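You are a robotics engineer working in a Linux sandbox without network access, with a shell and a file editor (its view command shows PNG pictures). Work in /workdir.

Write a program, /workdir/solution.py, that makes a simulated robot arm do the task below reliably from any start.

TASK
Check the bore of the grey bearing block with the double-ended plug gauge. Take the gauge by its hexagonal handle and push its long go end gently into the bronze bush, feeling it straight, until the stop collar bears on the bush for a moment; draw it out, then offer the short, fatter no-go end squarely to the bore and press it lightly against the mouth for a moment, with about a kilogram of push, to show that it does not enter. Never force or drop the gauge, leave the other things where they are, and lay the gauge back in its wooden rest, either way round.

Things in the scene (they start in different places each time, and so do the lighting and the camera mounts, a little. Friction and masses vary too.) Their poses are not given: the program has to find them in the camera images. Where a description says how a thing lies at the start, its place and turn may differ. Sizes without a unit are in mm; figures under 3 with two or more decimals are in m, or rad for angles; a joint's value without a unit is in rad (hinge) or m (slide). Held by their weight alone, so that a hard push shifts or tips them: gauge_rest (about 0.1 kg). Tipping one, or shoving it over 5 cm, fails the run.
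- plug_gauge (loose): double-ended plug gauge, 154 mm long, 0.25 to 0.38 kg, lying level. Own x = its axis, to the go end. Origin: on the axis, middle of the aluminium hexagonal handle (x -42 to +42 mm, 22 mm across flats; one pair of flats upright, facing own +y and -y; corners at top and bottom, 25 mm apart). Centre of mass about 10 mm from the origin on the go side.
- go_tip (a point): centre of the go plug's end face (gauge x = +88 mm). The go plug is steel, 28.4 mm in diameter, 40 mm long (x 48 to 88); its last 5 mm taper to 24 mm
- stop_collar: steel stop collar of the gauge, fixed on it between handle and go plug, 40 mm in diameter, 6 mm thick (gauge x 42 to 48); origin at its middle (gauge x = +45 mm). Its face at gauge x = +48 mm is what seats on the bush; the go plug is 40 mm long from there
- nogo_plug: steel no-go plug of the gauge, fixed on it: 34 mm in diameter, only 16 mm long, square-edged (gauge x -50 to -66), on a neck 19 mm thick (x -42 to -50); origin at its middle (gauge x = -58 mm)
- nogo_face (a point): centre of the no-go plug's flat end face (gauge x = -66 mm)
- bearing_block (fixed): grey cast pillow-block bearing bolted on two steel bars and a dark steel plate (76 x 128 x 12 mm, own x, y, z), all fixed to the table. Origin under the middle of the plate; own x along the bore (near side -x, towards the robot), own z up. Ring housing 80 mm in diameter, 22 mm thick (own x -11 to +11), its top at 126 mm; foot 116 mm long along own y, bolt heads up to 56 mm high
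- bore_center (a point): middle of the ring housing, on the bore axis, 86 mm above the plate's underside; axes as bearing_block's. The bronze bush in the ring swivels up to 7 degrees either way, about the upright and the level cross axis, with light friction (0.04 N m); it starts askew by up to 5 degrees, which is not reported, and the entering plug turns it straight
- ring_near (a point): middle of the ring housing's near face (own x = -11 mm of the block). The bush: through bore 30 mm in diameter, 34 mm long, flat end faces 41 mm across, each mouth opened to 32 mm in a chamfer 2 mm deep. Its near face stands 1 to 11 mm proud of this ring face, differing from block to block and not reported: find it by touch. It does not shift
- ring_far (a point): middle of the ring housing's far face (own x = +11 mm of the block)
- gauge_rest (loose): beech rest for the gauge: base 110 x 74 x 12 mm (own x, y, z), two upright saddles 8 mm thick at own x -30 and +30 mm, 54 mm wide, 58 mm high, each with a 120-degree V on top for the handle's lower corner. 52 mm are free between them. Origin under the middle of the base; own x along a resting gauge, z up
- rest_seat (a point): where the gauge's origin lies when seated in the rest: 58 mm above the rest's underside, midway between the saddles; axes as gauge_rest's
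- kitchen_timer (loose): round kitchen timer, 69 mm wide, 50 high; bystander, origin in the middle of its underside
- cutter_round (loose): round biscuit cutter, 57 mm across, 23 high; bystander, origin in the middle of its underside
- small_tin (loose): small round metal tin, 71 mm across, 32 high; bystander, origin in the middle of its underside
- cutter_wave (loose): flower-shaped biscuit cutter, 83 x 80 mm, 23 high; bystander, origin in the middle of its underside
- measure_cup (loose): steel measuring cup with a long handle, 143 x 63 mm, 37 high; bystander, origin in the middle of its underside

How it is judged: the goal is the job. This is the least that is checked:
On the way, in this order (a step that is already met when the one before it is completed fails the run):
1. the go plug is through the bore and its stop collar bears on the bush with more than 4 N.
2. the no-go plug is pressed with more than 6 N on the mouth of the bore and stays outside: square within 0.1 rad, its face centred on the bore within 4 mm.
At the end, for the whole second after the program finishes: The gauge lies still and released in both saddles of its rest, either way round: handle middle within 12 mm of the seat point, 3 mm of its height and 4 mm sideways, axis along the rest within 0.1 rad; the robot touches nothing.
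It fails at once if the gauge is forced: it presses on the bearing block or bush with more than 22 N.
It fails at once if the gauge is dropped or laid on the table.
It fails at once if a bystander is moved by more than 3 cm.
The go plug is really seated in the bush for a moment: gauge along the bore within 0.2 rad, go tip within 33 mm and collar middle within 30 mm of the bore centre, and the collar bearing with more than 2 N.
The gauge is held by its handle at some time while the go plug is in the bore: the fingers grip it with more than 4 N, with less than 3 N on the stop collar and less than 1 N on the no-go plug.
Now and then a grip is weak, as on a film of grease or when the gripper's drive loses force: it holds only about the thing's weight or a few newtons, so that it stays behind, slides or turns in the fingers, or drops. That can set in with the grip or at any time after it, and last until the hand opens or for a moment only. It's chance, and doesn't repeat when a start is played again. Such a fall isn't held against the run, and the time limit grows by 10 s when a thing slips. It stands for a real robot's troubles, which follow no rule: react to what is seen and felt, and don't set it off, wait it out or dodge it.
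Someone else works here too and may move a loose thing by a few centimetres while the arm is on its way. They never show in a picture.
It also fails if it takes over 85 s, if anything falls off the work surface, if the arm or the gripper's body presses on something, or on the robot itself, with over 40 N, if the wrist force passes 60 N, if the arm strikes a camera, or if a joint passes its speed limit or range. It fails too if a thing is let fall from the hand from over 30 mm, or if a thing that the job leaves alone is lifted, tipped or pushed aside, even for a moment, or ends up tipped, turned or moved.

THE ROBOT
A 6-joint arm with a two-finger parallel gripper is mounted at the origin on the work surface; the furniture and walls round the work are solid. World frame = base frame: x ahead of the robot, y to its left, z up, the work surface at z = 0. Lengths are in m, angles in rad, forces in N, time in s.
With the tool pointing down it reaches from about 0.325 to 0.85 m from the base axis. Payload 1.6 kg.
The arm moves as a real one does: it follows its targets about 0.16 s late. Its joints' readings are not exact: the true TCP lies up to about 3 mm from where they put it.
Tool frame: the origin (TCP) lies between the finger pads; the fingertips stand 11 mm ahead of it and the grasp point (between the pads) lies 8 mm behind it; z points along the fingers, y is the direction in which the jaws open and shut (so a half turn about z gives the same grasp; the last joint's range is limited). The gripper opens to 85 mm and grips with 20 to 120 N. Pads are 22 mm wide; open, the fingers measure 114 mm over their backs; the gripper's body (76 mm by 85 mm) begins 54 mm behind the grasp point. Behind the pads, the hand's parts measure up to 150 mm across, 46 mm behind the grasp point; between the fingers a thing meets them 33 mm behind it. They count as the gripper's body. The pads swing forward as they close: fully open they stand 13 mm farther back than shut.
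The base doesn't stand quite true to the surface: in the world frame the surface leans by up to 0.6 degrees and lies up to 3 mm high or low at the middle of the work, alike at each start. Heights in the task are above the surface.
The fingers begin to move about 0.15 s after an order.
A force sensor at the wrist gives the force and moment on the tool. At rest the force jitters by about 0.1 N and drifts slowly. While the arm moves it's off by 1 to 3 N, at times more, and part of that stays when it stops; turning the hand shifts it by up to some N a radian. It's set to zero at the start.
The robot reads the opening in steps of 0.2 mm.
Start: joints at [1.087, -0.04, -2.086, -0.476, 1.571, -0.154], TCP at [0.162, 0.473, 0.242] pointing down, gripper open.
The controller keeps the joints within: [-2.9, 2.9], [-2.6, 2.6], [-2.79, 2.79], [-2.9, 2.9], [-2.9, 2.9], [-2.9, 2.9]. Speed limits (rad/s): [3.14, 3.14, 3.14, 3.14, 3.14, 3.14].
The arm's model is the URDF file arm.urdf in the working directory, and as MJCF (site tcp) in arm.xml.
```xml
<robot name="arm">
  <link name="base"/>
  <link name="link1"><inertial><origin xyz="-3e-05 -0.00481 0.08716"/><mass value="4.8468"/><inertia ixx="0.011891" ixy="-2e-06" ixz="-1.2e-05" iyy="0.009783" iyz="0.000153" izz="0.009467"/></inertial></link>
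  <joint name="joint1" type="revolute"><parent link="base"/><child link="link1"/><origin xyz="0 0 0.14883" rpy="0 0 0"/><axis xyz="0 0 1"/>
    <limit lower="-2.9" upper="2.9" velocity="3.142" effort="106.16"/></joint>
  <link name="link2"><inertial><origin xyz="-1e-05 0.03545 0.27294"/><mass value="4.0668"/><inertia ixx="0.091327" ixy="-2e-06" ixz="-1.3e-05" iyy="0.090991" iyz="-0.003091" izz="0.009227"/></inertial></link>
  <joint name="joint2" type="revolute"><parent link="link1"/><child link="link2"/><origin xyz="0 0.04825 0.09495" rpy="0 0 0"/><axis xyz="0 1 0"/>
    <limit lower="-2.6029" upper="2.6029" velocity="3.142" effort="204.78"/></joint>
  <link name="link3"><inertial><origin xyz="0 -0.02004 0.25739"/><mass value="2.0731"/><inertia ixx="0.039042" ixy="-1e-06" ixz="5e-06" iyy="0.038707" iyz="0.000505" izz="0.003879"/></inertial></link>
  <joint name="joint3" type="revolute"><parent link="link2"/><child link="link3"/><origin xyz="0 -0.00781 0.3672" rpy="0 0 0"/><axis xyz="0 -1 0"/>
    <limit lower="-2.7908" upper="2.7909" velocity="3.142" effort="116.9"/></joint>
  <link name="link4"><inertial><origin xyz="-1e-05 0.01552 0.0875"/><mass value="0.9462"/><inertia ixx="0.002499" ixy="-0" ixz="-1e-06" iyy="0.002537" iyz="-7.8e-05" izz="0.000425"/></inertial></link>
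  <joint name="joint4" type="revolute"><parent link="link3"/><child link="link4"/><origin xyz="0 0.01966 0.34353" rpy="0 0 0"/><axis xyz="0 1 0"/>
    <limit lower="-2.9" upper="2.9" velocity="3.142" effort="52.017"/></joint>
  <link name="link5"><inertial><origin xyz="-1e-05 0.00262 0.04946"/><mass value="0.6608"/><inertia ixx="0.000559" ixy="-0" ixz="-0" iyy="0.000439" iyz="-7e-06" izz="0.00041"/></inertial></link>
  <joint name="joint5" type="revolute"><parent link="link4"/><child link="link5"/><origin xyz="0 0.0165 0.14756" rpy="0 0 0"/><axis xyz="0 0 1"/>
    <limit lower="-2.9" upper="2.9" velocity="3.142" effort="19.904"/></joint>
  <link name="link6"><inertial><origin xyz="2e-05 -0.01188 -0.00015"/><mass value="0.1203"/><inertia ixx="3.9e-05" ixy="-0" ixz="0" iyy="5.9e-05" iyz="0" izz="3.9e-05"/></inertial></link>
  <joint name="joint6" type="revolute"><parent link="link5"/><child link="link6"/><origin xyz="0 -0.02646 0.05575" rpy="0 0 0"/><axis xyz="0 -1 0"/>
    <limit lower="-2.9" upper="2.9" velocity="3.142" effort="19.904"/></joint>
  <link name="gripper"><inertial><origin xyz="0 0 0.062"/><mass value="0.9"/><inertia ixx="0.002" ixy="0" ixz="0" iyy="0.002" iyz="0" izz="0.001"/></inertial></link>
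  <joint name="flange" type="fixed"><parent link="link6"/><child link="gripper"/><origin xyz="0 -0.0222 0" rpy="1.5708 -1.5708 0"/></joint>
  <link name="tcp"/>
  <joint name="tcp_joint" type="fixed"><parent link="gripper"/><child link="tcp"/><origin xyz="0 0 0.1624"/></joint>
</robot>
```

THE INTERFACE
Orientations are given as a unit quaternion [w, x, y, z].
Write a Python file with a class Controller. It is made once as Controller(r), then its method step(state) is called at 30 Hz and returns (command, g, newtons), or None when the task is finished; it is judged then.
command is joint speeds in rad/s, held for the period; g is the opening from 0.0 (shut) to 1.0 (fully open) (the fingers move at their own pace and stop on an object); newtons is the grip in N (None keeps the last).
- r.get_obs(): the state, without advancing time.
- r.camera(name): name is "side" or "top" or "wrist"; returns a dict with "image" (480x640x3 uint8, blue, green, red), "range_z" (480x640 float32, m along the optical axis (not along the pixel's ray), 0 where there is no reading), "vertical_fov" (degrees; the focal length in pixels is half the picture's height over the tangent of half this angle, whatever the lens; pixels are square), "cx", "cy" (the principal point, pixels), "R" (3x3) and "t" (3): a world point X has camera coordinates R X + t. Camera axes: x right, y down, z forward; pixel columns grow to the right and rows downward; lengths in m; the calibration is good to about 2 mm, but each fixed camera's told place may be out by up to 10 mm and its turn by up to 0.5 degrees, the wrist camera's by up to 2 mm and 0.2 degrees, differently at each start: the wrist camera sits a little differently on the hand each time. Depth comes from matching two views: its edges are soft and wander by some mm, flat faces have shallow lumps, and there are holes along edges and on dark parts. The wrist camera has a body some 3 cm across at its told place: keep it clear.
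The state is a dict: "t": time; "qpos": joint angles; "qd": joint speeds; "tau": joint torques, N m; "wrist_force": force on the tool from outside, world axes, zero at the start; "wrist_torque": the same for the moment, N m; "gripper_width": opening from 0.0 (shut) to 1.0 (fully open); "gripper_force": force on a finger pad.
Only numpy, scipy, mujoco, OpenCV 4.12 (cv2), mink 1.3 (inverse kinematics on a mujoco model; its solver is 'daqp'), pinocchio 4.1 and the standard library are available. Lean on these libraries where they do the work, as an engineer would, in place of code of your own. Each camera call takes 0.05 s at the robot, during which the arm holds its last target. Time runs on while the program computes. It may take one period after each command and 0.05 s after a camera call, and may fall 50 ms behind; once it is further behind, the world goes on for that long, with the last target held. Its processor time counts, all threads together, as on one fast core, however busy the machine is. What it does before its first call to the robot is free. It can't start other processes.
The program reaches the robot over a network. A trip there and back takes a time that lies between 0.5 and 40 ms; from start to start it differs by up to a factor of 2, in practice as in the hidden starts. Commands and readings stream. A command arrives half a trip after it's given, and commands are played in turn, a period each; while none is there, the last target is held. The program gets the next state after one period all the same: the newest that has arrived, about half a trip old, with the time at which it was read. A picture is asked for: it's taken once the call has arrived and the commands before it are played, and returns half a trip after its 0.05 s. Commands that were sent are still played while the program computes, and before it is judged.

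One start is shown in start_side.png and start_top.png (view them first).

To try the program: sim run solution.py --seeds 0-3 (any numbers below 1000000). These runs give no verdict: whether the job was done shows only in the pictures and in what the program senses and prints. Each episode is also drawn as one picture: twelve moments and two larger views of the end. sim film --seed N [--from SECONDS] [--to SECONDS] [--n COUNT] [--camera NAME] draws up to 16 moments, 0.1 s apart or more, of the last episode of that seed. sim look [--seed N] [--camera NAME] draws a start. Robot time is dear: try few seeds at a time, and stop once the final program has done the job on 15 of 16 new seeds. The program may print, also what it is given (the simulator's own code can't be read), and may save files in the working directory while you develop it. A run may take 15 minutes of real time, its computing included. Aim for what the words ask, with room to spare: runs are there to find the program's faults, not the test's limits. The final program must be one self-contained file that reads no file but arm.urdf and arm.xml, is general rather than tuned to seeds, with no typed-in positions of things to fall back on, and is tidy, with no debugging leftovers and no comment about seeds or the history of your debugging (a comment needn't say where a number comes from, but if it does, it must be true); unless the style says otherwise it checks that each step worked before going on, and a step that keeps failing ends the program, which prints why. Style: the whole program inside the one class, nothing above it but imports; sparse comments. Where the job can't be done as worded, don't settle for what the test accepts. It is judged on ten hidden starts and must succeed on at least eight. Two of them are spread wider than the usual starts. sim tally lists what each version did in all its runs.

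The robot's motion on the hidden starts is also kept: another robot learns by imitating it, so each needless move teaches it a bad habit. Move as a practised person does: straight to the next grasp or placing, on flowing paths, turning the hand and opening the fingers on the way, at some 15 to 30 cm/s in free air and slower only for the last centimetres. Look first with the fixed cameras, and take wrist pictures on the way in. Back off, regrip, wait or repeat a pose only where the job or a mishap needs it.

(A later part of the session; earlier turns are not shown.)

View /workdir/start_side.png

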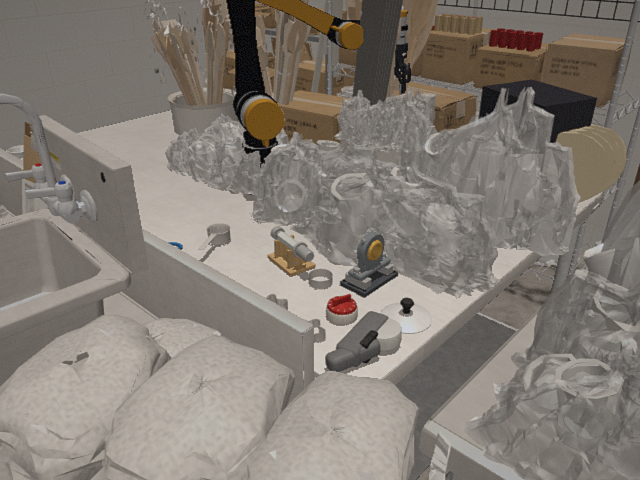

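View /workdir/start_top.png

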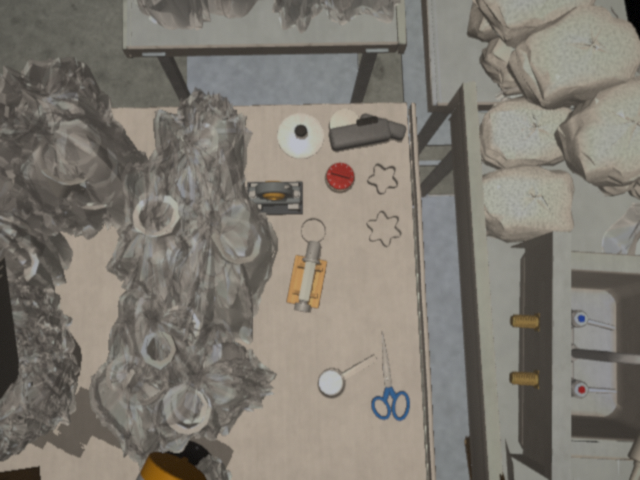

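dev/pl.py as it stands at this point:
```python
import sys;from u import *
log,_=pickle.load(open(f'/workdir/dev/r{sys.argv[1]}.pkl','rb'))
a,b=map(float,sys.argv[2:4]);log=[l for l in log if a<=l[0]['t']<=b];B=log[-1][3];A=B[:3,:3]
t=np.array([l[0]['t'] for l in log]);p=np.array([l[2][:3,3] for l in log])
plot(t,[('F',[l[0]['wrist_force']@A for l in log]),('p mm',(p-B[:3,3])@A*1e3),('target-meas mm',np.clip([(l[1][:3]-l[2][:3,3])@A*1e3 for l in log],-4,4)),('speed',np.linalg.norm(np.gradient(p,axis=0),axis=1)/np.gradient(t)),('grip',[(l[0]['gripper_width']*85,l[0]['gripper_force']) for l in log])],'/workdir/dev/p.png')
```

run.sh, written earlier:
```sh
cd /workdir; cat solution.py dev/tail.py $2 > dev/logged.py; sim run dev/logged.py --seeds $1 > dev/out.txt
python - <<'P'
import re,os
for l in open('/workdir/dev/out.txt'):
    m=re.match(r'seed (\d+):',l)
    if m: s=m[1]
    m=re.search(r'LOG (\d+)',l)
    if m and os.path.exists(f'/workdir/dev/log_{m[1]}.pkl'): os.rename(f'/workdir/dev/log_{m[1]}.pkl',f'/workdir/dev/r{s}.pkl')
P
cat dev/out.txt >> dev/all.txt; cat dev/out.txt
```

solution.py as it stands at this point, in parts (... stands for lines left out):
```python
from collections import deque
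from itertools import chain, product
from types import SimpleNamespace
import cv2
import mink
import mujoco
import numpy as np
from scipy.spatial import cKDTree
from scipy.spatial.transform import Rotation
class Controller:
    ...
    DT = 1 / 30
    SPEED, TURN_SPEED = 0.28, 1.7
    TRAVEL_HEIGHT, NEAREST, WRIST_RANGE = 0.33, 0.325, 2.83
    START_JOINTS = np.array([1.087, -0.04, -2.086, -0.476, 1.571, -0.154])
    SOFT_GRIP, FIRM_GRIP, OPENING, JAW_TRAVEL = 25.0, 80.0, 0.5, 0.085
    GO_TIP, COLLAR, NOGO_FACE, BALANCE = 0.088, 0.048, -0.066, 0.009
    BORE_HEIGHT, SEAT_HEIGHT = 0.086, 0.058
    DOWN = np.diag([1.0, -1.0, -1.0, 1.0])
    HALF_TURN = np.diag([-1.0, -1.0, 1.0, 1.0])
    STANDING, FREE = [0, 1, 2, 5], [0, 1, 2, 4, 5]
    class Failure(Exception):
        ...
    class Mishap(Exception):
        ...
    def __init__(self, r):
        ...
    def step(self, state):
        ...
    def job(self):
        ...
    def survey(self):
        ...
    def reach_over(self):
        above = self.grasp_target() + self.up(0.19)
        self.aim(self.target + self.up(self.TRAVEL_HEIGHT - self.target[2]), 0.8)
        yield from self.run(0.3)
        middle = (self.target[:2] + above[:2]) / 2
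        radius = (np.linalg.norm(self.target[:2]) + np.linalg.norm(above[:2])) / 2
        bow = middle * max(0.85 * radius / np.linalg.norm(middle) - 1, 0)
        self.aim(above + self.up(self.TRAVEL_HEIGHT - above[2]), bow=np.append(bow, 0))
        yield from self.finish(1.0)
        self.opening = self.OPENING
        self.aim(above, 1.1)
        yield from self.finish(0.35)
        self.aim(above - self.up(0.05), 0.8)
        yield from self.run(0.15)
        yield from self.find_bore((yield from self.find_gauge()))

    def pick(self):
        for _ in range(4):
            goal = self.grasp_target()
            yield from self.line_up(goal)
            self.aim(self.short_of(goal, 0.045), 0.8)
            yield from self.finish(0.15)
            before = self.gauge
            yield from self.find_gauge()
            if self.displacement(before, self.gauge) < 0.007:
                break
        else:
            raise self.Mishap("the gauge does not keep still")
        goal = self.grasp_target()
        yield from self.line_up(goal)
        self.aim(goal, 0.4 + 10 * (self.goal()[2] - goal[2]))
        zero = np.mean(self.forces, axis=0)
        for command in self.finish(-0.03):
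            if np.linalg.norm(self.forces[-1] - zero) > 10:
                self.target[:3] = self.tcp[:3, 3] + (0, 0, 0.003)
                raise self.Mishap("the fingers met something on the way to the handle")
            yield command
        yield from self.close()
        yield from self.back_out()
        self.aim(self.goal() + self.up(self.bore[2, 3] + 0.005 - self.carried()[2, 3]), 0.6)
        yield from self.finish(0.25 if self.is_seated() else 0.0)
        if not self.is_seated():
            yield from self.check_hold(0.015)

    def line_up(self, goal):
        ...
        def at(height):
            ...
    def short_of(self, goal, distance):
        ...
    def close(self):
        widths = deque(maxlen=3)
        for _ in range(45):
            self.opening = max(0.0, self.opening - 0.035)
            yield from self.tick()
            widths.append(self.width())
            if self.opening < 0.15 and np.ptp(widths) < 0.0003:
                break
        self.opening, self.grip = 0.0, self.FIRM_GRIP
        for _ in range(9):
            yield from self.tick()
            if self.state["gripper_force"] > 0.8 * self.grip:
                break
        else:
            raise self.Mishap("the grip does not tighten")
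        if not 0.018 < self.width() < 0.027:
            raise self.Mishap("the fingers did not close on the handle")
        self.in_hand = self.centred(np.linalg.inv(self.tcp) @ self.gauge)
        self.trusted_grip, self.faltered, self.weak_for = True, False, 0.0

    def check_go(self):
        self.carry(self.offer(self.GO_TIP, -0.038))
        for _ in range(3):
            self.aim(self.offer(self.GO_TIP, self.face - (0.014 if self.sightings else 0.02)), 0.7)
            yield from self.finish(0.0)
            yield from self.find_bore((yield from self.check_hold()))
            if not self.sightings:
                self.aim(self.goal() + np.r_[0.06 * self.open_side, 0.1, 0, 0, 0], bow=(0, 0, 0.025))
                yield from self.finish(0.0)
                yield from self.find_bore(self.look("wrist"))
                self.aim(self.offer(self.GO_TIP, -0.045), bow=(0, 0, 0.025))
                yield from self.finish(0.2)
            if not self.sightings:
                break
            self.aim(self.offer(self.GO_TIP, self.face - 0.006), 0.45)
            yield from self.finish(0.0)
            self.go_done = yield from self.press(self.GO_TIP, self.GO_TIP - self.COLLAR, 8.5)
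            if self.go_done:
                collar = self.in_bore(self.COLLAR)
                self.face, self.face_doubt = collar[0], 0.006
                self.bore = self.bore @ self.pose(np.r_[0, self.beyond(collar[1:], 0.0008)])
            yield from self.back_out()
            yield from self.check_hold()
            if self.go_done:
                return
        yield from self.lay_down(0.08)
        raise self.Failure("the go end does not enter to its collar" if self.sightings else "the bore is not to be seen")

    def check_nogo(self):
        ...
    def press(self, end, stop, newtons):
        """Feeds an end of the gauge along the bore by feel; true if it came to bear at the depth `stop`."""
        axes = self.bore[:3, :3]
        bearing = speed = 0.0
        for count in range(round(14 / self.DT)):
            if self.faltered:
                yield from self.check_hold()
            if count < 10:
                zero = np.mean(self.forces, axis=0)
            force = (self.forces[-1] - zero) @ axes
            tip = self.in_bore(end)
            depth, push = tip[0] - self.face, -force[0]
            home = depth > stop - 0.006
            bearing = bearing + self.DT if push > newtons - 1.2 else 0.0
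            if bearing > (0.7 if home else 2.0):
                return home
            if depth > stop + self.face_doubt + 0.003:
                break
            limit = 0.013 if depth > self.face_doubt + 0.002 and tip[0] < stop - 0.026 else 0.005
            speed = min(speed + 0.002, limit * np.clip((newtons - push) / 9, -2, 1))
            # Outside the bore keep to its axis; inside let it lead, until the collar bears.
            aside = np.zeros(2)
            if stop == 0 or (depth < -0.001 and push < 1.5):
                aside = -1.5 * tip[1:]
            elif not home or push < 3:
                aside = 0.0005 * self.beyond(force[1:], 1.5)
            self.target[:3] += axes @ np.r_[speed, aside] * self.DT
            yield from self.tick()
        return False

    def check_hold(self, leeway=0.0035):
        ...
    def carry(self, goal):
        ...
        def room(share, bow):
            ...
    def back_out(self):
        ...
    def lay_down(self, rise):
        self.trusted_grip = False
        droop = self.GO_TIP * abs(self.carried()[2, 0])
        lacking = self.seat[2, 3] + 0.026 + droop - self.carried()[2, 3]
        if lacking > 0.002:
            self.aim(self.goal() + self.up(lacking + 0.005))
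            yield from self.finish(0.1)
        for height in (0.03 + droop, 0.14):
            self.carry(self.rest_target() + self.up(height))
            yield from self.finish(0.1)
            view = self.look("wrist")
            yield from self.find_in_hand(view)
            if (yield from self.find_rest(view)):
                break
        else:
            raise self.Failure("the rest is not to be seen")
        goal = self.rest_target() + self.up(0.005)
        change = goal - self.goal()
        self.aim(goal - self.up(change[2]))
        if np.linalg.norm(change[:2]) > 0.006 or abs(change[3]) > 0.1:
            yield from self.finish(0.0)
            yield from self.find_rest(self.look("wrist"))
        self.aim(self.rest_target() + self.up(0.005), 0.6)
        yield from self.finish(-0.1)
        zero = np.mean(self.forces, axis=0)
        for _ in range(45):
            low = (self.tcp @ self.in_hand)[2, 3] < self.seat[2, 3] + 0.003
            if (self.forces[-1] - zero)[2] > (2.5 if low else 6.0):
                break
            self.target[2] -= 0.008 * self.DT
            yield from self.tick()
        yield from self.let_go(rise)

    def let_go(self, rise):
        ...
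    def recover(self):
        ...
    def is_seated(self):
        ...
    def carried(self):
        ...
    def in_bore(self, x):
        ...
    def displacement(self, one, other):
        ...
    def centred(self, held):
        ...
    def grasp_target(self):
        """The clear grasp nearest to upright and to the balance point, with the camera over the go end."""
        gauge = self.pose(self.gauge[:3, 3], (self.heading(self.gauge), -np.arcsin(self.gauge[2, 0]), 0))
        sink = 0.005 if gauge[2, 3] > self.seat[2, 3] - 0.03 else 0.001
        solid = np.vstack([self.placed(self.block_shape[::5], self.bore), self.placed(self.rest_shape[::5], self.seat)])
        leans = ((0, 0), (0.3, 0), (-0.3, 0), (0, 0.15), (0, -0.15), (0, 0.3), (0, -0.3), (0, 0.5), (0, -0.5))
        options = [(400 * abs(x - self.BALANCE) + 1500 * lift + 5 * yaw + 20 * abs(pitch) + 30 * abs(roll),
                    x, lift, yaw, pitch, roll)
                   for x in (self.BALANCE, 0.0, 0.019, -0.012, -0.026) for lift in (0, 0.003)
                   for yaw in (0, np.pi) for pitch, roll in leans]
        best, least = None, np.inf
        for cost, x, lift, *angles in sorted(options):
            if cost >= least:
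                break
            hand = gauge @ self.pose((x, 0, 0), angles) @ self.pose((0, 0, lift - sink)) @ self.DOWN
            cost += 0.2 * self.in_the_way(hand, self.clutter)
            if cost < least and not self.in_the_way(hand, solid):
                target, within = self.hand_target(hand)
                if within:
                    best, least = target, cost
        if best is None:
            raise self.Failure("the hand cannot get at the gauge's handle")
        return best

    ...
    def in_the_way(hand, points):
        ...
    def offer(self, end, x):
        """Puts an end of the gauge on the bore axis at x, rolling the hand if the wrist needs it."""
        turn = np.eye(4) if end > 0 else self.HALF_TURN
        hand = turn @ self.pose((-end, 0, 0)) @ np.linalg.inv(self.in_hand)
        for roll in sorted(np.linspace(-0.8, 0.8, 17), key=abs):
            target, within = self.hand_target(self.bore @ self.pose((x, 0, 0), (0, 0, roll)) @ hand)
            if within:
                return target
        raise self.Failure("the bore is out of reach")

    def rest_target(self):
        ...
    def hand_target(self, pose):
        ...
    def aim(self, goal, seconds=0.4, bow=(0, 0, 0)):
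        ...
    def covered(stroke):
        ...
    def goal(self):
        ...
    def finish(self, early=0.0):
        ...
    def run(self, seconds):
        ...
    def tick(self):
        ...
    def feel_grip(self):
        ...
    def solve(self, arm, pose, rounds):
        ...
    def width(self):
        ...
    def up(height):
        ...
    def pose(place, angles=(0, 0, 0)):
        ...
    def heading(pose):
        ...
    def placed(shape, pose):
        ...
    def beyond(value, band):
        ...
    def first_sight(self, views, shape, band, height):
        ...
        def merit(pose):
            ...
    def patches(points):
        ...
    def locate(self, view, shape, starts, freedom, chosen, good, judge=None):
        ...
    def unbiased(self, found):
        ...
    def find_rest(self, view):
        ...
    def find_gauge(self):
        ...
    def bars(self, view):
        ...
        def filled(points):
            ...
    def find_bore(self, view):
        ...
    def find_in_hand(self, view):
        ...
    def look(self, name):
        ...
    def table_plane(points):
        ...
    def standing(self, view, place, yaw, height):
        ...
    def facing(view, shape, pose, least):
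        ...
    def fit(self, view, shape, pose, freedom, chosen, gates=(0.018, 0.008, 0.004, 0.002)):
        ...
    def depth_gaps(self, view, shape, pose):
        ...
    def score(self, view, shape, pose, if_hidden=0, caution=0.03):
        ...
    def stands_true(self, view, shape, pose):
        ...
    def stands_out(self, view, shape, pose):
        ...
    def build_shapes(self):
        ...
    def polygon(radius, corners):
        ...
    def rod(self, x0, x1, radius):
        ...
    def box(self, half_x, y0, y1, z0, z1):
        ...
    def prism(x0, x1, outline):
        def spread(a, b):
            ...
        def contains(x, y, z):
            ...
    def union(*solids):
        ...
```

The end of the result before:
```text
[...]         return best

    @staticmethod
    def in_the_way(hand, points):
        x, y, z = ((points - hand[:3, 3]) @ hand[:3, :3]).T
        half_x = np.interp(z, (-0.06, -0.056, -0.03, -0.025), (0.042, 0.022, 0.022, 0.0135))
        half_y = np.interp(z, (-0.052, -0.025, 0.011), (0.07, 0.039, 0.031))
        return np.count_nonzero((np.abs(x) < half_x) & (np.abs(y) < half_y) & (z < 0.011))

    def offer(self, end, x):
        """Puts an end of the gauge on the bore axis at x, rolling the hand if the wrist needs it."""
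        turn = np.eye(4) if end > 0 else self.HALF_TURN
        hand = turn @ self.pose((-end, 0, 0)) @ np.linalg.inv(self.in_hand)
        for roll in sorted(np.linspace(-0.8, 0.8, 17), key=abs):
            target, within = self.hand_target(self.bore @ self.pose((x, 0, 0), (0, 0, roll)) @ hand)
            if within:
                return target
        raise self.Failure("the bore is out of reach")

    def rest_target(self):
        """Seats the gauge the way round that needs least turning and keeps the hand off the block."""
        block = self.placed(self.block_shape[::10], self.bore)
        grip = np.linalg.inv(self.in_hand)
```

```bash
cd /workdir; cp dev/ed.py dev/edit13.py; cat >> dev/edit13.py <<'EOF'
rep('''            goal = self.grasp_target()
            yield from self.line_up(goal)
''','''            goal = self.grasp_target()
            if np.all(np.abs(self.short_of(goal, 0.045) - self.goal()) < np.repeat((0.007, 0.07), 3)):
                break
            yield from self.line_up(goal)
''')
rep('''            if within:
                return target
        raise self.Failure("the bore is out''','''            if within and abs(target[3] - self.goal()[3]) < 5.8:
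                return target
        raise self.Failure("the bore is out''')
rep('''        raise self.Failure("the go end does not enter to its collar" if self.sightings else "the bore is not to be seen")''','''        raise self.Failure("the go end does not enter to its collar" if self.sightings else "the bore is not seen")''')
rep('''        self.aim(self.target + self.up(self.TRAVEL''','''        # Rise before narrowing the fingers: their pads swing forward as they close.
        self.aim(self.target + self.up(self.TRAVEL''')
open('/workdir/solution.py','w').write(s)
EOF
python dev/edit13.py; bash dev/run.sh 28,11,16,41
```

```text
seed 28: ran (31.77 s, 0.42 s of it while the program computed)
  peaks (forces smoothed over 0.04 s; joint_speed as a share of its limit): {'wrist_N': 11.99, 'joint_speed': 0.54}
  printed:
    4.8 rest [ 0.494  -0.3218  0.0607 -0.166  -0.0066] 0.89 [ 38.   5. 168.]
    4.8 gauge [ 0.4967 -0.3221  0.0603 -0.1656 -0.0042] 0.86 [ 13.  55. 153.]
    4.9 block [ 0.4806 -0.1836  0.0891 -0.1871 -0.0064] 0.83 [ 9. 42. 74.]
    5.6 rest [ 0.4942 -0.3218  0.0601 -0.1646 -0.0069] 0.86 [ 99.  12. 325.]
    5.7 gauge [ 0.4966 -0.3225  0.0599 -0.1732 -0.0029] 0.89 [ 19.  72. 152.]
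    9.0 hold 0.0002 [-0.0087 -0.0048  0.0009] bias 0.0000 gf 80 0.89
    9.3 block [ 0.4816 -0.1821  0.0886 -0.1909 -0.0049] 0.62 [ 5.  4. 71.]
    PRESS 9.8-17.8 True face -0.0151 tip [40.6  0.1 -1.7] peak [9.7 2.7 3.3] end [-9.5  1.3  3.1]
    19.2 hold 0.0007 [-0.0088 -0.0051 -0.0046] bias 0.0000 gf 80 0.88
    21.9 hold 0.0000 [-0.0088 -0.0051 -0.0046] bias 0.0000 gf 80 0.87
    PRESS 21.9-25.7 True face -0.0145 tip [-0.9  0.1 -0.5] peak [9.7 2.5 2.6] end [-9.5 -1.9 -2.4]
    26.3 hold 0.0000 [-0.0088 -0.0051 -0.0046] bias 0.0000 gf 80 0.89
    27.7 hold 0.0008 [-0.0087 -0.0047  0.0009] bias -0.0004 gf 80 0.90
    27.7 rest [ 0.4917 -0.3212  0.0599 -0.1762 -0.0023] 0.77 [  8.   3. 262.]
    30.4 rest [ 0.4911 -0.3216  0.06   -0.1776 -0.0019] 0.85 [102.  12. 333.]
    30.5 gauge [ 0.4911 -0.3215  0.0598  2.9689  0.0057] 0.89 [ 22.  76. 179.]
    Bore checked: the go end enters to its collar, the no-go end does not.
    LOG 2605
seed 11: ran (31.74 s, 0.51 s of it while the program computed)
  peaks (forces smoothed over 0.04 s; joint_speed as a share of its limit): {'wrist_N': 12.86, 'joint_speed': 0.54}
  printed:
    4.6 rest [ 0.4067 -0.2779  0.0594  0.2441 -0.0074] 0.88 [ 47.   4. 149.]
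    4.7 gauge [ 0.4077 -0.2777  0.0592  0.2592 -0.0058] 0.85 [ 19.  68. 177.]
    4.7 block [ 0.5856 -0.194   0.0891 -0.2621 -0.0046] 0.76 [ 6. 18. 72.]
    5.5 rest [ 0.4068 -0.2777  0.0592  0.2529 -0.0062] 0.86 [123.  13. 356.]
    5.5 gauge [ 0.4084 -0.2777  0.059   0.2578 -0.0049] 0.92 [ 28.  81. 215.]
    8.2 hold 0.0000 [-0.0089 -0.0049  0.001 ] bias 0.0000 gf 80 None
    8.3 block [ 0.5865 -0.1944  0.0885 -0.2691 -0.0019] 0.74 [ 25.   4. 172.]
    PRESS 8.7-16.6 True face -0.0144 tip [39.5 -0.6 -0.9] peak [9.9 1.5 3.8] end [-9.8  1.4  3.6]
    17.8 hold 0.0000 [-0.0089 -0.0049  0.001 ] bias 0.0000 gf 80 None
    20.4 hold 0.0000 [-0.0089 -0.0049  0.001 ] bias 0.0000 gf 80 None
    PRESS 20.4-25.9 True face -0.0148 tip [ 4.2 -0.  -0.5] peak [10.3  1.1  2.6] end [-10.1   0.5  -2.3]
    26.5 hold 0.0000 [-0.0089 -0.0049  0.001 ] bias 0.0000 gf 80 None
    27.6 hold 0.0002 [-0.0088 -0.0049 -0.0014] bias 0.0011 gf 80 0.91
    27.7 rest [ 0.4099 -0.276   0.0592  0.2678 -0.0104] 0.77 [ 28.   1. 297.]
    30.4 rest [ 0.4097 -0.2758  0.0591  0.262  -0.0093] 0.85 [ 91.  13. 333.]
    30.4 gauge [ 0.4097 -0.2758  0.059  -2.8709  0.011 ] 0.90 [ 27.  79. 204.]
    Bore checked: the go end enters to its collar, the no-go end does not.
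    LOG 2604
seed 16: ran (32.88 s, 0.52 s of it while the program computed)
  peaks (forces smoothed over 0.04 s; joint_speed as a share of its limit): {'wrist_N': 13.04, 'joint_speed': 0.54}
  printed:
    5.2 rest [ 0.4121 -0.3971  0.06    0.2421 -0.0064] 0.89 [ 39.   5. 156.]
    5.2 gauge [ 0.4085 -0.3982  0.0599  0.2283 -0.0079] 0.87 [ 19.  62. 156.]
    5.2 block [ 0.4873 -0.2417  0.0892 -0.0963 -0.0041] 0.88 [ 19.  47. 128.]
    6.0 rest [ 0.4126 -0.3976  0.0599  0.2316 -0.0071] 0.89 [ 90.  14. 389.]
    6.0 gauge [ 0.4087 -0.3983  0.0599  0.2277 -0.0054] 0.92 [ 28.  81. 199.]
    9.1 hold 0.0004 [-0.0086 -0.005  -0.0032] bias 0.0002 gf 80 0.89
    9.2 block [ 0.4894 -0.2417  0.0889 -0.0768 -0.0038] 0.78 [ 85.   8. 137.]
    PRESS 9.6-18.0 True face -0.0127 tip [40.6  0.1 -0.9] peak [9.7 2.8 1.9] end [-9.6 -0.3  1.8]
    19.3 hold 0.0003 [-0.0085 -0.0051 -0.0055] bias 0.0002 gf 80 0.89
    22.0 hold 0.0003 [-0.0086 -0.0049 -0.0031] bias 0.0003 gf 80 0.92
    PRESS 22.0-27.0 True face -0.0121 tip [ 3.   0.3 -0.5] peak [10.3  2.8  2.6] end [-9.7 -1.3 -2.4]
    27.6 hold 0.0003 [-0.0085 -0.0051 -0.0052] bias 0.0003 gf 80 0.92
    28.9 hold 0.0005 [-0.0084 -0.0048 -0.0025] bias 0.0002 gf 80 0.93
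    28.9 rest [ 0.4147 -0.3953  0.0598  0.2351 -0.0091] 0.80 [ 14.   6. 223.]
    31.5 rest [ 0.4146 -0.3953  0.0599  0.2393 -0.0089] 0.86 [105.  12. 365.]
    31.6 gauge [ 0.4149 -0.3953  0.0598 -2.9052  0.0127] 0.93 [ 32.  87. 203.]
    Bore checked: the go end enters to its collar, the no-go end does not.
    LOG 2608
seed 41: ran (28.05 s, 0.4 s of it while the program computed)
  peaks (forces smoothed over 0.04 s; joint_speed as a share of its limit): {'wrist_N': 9.88, 'joint_speed': 0.54}
  printed:
    4.5 rest [ 0.3819 -0.2776  0.0603  0.0663 -0.0037] 0.88 [ 36.   5. 164.]
    4.5 gauge [ 0.3808 -0.2771  0.0603  0.0832  0.0023] 0.82 [ 18.  59. 157.]
    4.6 block [ 0.5187 -0.2243  0.0893  0.2007 -0.0045] 0.84 [ 36.  21. 106.]
    5.3 rest [ 0.383  -0.2766  0.0606  0.0754 -0.0037] 0.82 [104.  15. 357.]
    5.4 gauge [ 0.3814 -0.2771  0.0605  0.0747 -0.0018] 0.93 [ 22.  84. 200.]
    8.0 hold 0.0008 [-0.0084 -0.005  -0.0023] bias 0.0004 gf 80 0.92
    8.1 block [ 0.5185 -0.224   0.0893  0.231  -0.0043] 0.74 [15.  2. 80.]
    PRESS 8.6-16.3 True face -0.0153 tip [39.8 -0.3 -0.8] peak [9.  3.1 4.6] end [-8.9 -0.6  4.4]
    17.6 hold 0.0003 [-0.0084 -0.0051 -0.0048] bias 0.0004 gf 80 0.93
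    20.3 hold 0.0007 [-0.0085 -0.0048  0.0013] bias 0.0004 gf 80 0.93
    PRESS 20.3-22.7 True face -0.0155 tip [-1.2 -0.  -1.4] peak [9.9 1.7 1.6] end [-9.6 -1.1  1.3]
    23.2 hold 0.0004 [-0.0083 -0.005  -0.0025] bias 0.0005 gf 80 0.89
    24.1 hold 0.0002 [-0.0085 -0.005  -0.0033] bias 0.0004 gf 80 0.91
    24.1 rest [ 0.3799 -0.2762  0.0605  0.0129 -0.0089] 0.74 [  5.   1. 299.]
    26.7 rest [ 0.3815 -0.2762  0.0606  0.011  -0.0094] 0.84 [106.  12. 305.]
    26.7 gauge [ 0.3805 -0.2759  0.0605 -3.1263  0.0113] 0.92 [ 24.  76. 198.]
    Bore checked: the go end enters to its collar, the no-go end does not.
    LOG 2612
seed 11 drawn, picture: /workdir/pics/film_34_11.png
seed 16 drawn, picture: /workdir/pics/film_34_16.png
seed 28 drawn, picture: /workdir/pics/film_34_28.png
seed 41 drawn, picture: /workdir/pics/film_34_41.png
4 run
```

```bash
cd /workdir; python dev/pl.py 11 16 31
```

View /workdir/dev/p.png

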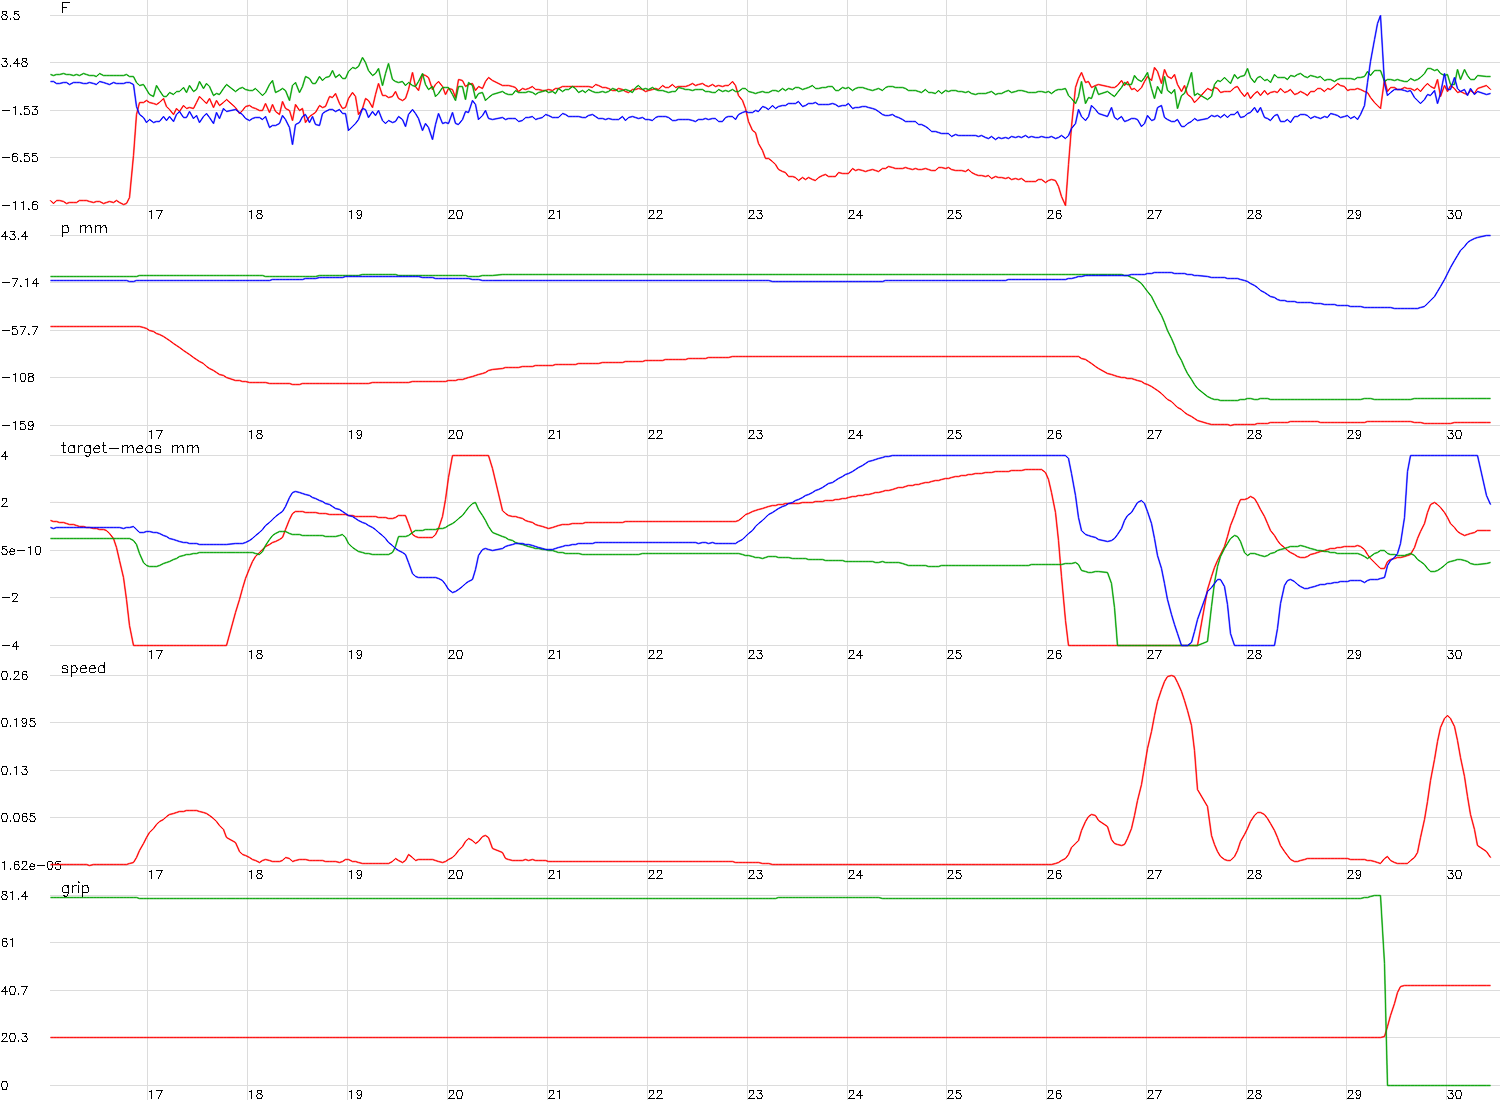

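```bash
cd /workdir; cp dev/ed.py dev/edit14.py; cat >> dev/edit14.py <<'EOF'
between("            # Outside the bore keep","            self.target[:3] += axes",'''            # Come in a little high, as the wrist dips under the push; inside the bore let it lead.
            if push < 1.5 and (stop == 0 or depth < -0.001):
                aside = 1.5 * ((0, 0.0003 if stop else 0.001) - tip[1:])
            elif stop == 0:
                aside = (-1.5 * tip[1], 0)
            elif home and push > 3:
                aside = (0, 0)
            else:
                aside = 0.0005 * self.beyond(force[1:], 1.5)
''')
rep("push > newtons - 1.2","push > 0.8 * newtons");rep("(0.7 if home","(0.8 if home")
rep('''        for _ in range(45):
            low''','''        for _ in range(55):
            low''');rep("-= 0.008 * self.DT","-= 0.006 * self.DT")
open('/workdir/solution.py','w').write(s)
EOF
python dev/edit14.py; bash dev/run.sh 100-107 | grep -E 'seed .*:.*\(|peaks|PRESS|Mishap|Stopped|Bore|Error'
```

```text
seed 100: ran (29.5 s, 0.57 s of it while the program computed)
  peaks (forces smoothed over 0.04 s; joint_speed as a share of its limit): {'wrist_N': 11.36, 'joint_speed': 0.53}
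    PRESS 8.7-16.4 True face -0.0158 tip [39.9 -0.5 -0.8] peak [10.6  1.1  3.5] end [-10.5   0.2   3.4]
    PRESS 20.4-23.8 True face -0.0160 tip [ 3.2 -1.  -0.7] peak [10.3  1.8  1.8] end [-9.9 -1.5  0.9]
    Bore checked: the go end enters to its collar, the no-go end does not.
seed 101: ran (38.79 s, 0.38 s of it while the program computed)
  peaks (forces smoothed over 0.04 s; joint_speed as a share of its limit): {'wrist_N': 12.11, 'joint_speed': 0.53}
    Mishap at 8.1 s: the gauge has moved in the fingers
    PRESS 16.9-25.1 True face -0.0128 tip [39.5 -1.3 -1.2] peak [9.  3.1 3. ] end [-8.8  0.8  2.9]
    PRESS 29.1-32.4 True face -0.0134 tip [ 2.6 -1.2  0.1] peak [12.2  0.9  2.1] end [-11.8  -0.8   2. ]
    Bore checked: the go end enters to its collar, the no-go end does not.
seed 102: ran (38.08 s, 0.38 s of it while the program computed)
  peaks (forces smoothed over 0.04 s; joint_speed as a share of its limit): {'wrist_N': 12.41, 'joint_speed': 0.54}
    Mishap at 8.3 s: the gauge has moved in the fingers
    PRESS 16.1-25.8 True face -0.0220 tip [49.4 -1.  -0.9] peak [10.1  3.3  2.6] end [-10.    0.9   2.5]
    PRESS 29.9-32.5 True face -0.0126 tip [-0.6 -1.  -0.3] peak [12.5  1.6  2.3] end [-12.2  -1.5   2.1]
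    Bore checked: the go end enters to its collar, the no-go end does not.
seed 103: ran (28.74 s, 0.41 s of it while the program computed)
  peaks (forces smoothed over 0.04 s; joint_speed as a share of its limit): {'wrist_N': 11.08, 'joint_speed': 0.54}
    PRESS 8.5-15.9 True face -0.0188 tip [39.6 -0.9 -0.1] peak [8.8 2.7 2.3] end [-8.7  1.4  1.8]
    PRESS 19.9-23.1 True face -0.0192 tip [ 2.6 -1.1  0.1] peak [11.2  1.2  1.6] end [-11.   -1.1   1.5]
    Bore checked: the go end enters to its collar, the no-go end does not.
seed 104: ran (30.29 s, 0.5 s of it while the program computed)
  peaks (forces smoothed over 0.04 s; joint_speed as a share of its limit): {'wrist_N': 12.53, 'joint_speed': 0.53}
    PRESS 9.1-17.3 True face -0.0146 tip [40.6 -1.5 -0.7] peak [8.7 4.1 1.4] end [-8.5  0.2  1.2]
    PRESS 21.3-24.6 True face -0.0141 tip [ 2.6 -1.2 -0.3] peak [12.3  1.5  1.4] end [-11.9  -1.2   1.3]
    Bore checked: the go end enters to its collar, the no-go end does not.
seed 105: ran (43.3 s, 0.49 s of it while the program computed)
  peaks (forces smoothed over 0.04 s; joint_speed as a share of its limit): {'wrist_N': 12.45, 'joint_speed': 0.53}
    PRESS 8.8-16.3 True face -0.0186 tip [40.  -0.  -0.9] peak [9.5 3.7 3.9] end [-9.4  3.5  3.6]
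    Mishap at 20.9 s: the gauge has moved in the fingers
    Mishap at 27.8 s: the gauge has moved in the fingers
    PRESS 34.8-37.6 True face -0.0186 tip [ 0.3 -1.1 -0.5] peak [11.7  2.7  1.9] end [-11.4  -2.5   1.4]
    Bore checked: the go end enters to its collar, the no-go end does not.
seed 106: ran (29.07 s, 0.46 s of it while the program computed)
  peaks (forces smoothed over 0.04 s; joint_speed as a share of its limit): {'wrist_N': 12.24, 'joint_speed': 0.54}
    PRESS 9.1-16.6 True face -0.0194 tip [40.3 -0.9 -0.6] peak [8.9 2.7 2.4] end [-8.7  0.6  2.2]
    PRESS 20.6-23.5 True face -0.0191 tip [ 0.6 -1.4  0.1] peak [12.8  0.8  2.5] end [-12.3  -0.2   2.4]
    Bore checked: the go end enters to its collar, the no-go end does not.
seed 107: ran (28.49 s, 0.36 s of it while the program computed)
  peaks (forces smoothed over 0.04 s; joint_speed as a share of its limit): {'wrist_N': 11.73, 'joint_speed': 0.54}
    PRESS 8.5-15.9 True face -0.0181 tip [39.7 -1.3 -0.8] peak [9.1 4.  2.2] end [-8.9  1.9  2. ]
    PRESS 19.9-22.9 True face -0.0184 tip [ 1.  -1.  -0.2] peak [11.4  1.2  1.6] end [-11.   -1.    1.5]
    Bore checked: the go end enters to its collar, the no-go end does not.
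```

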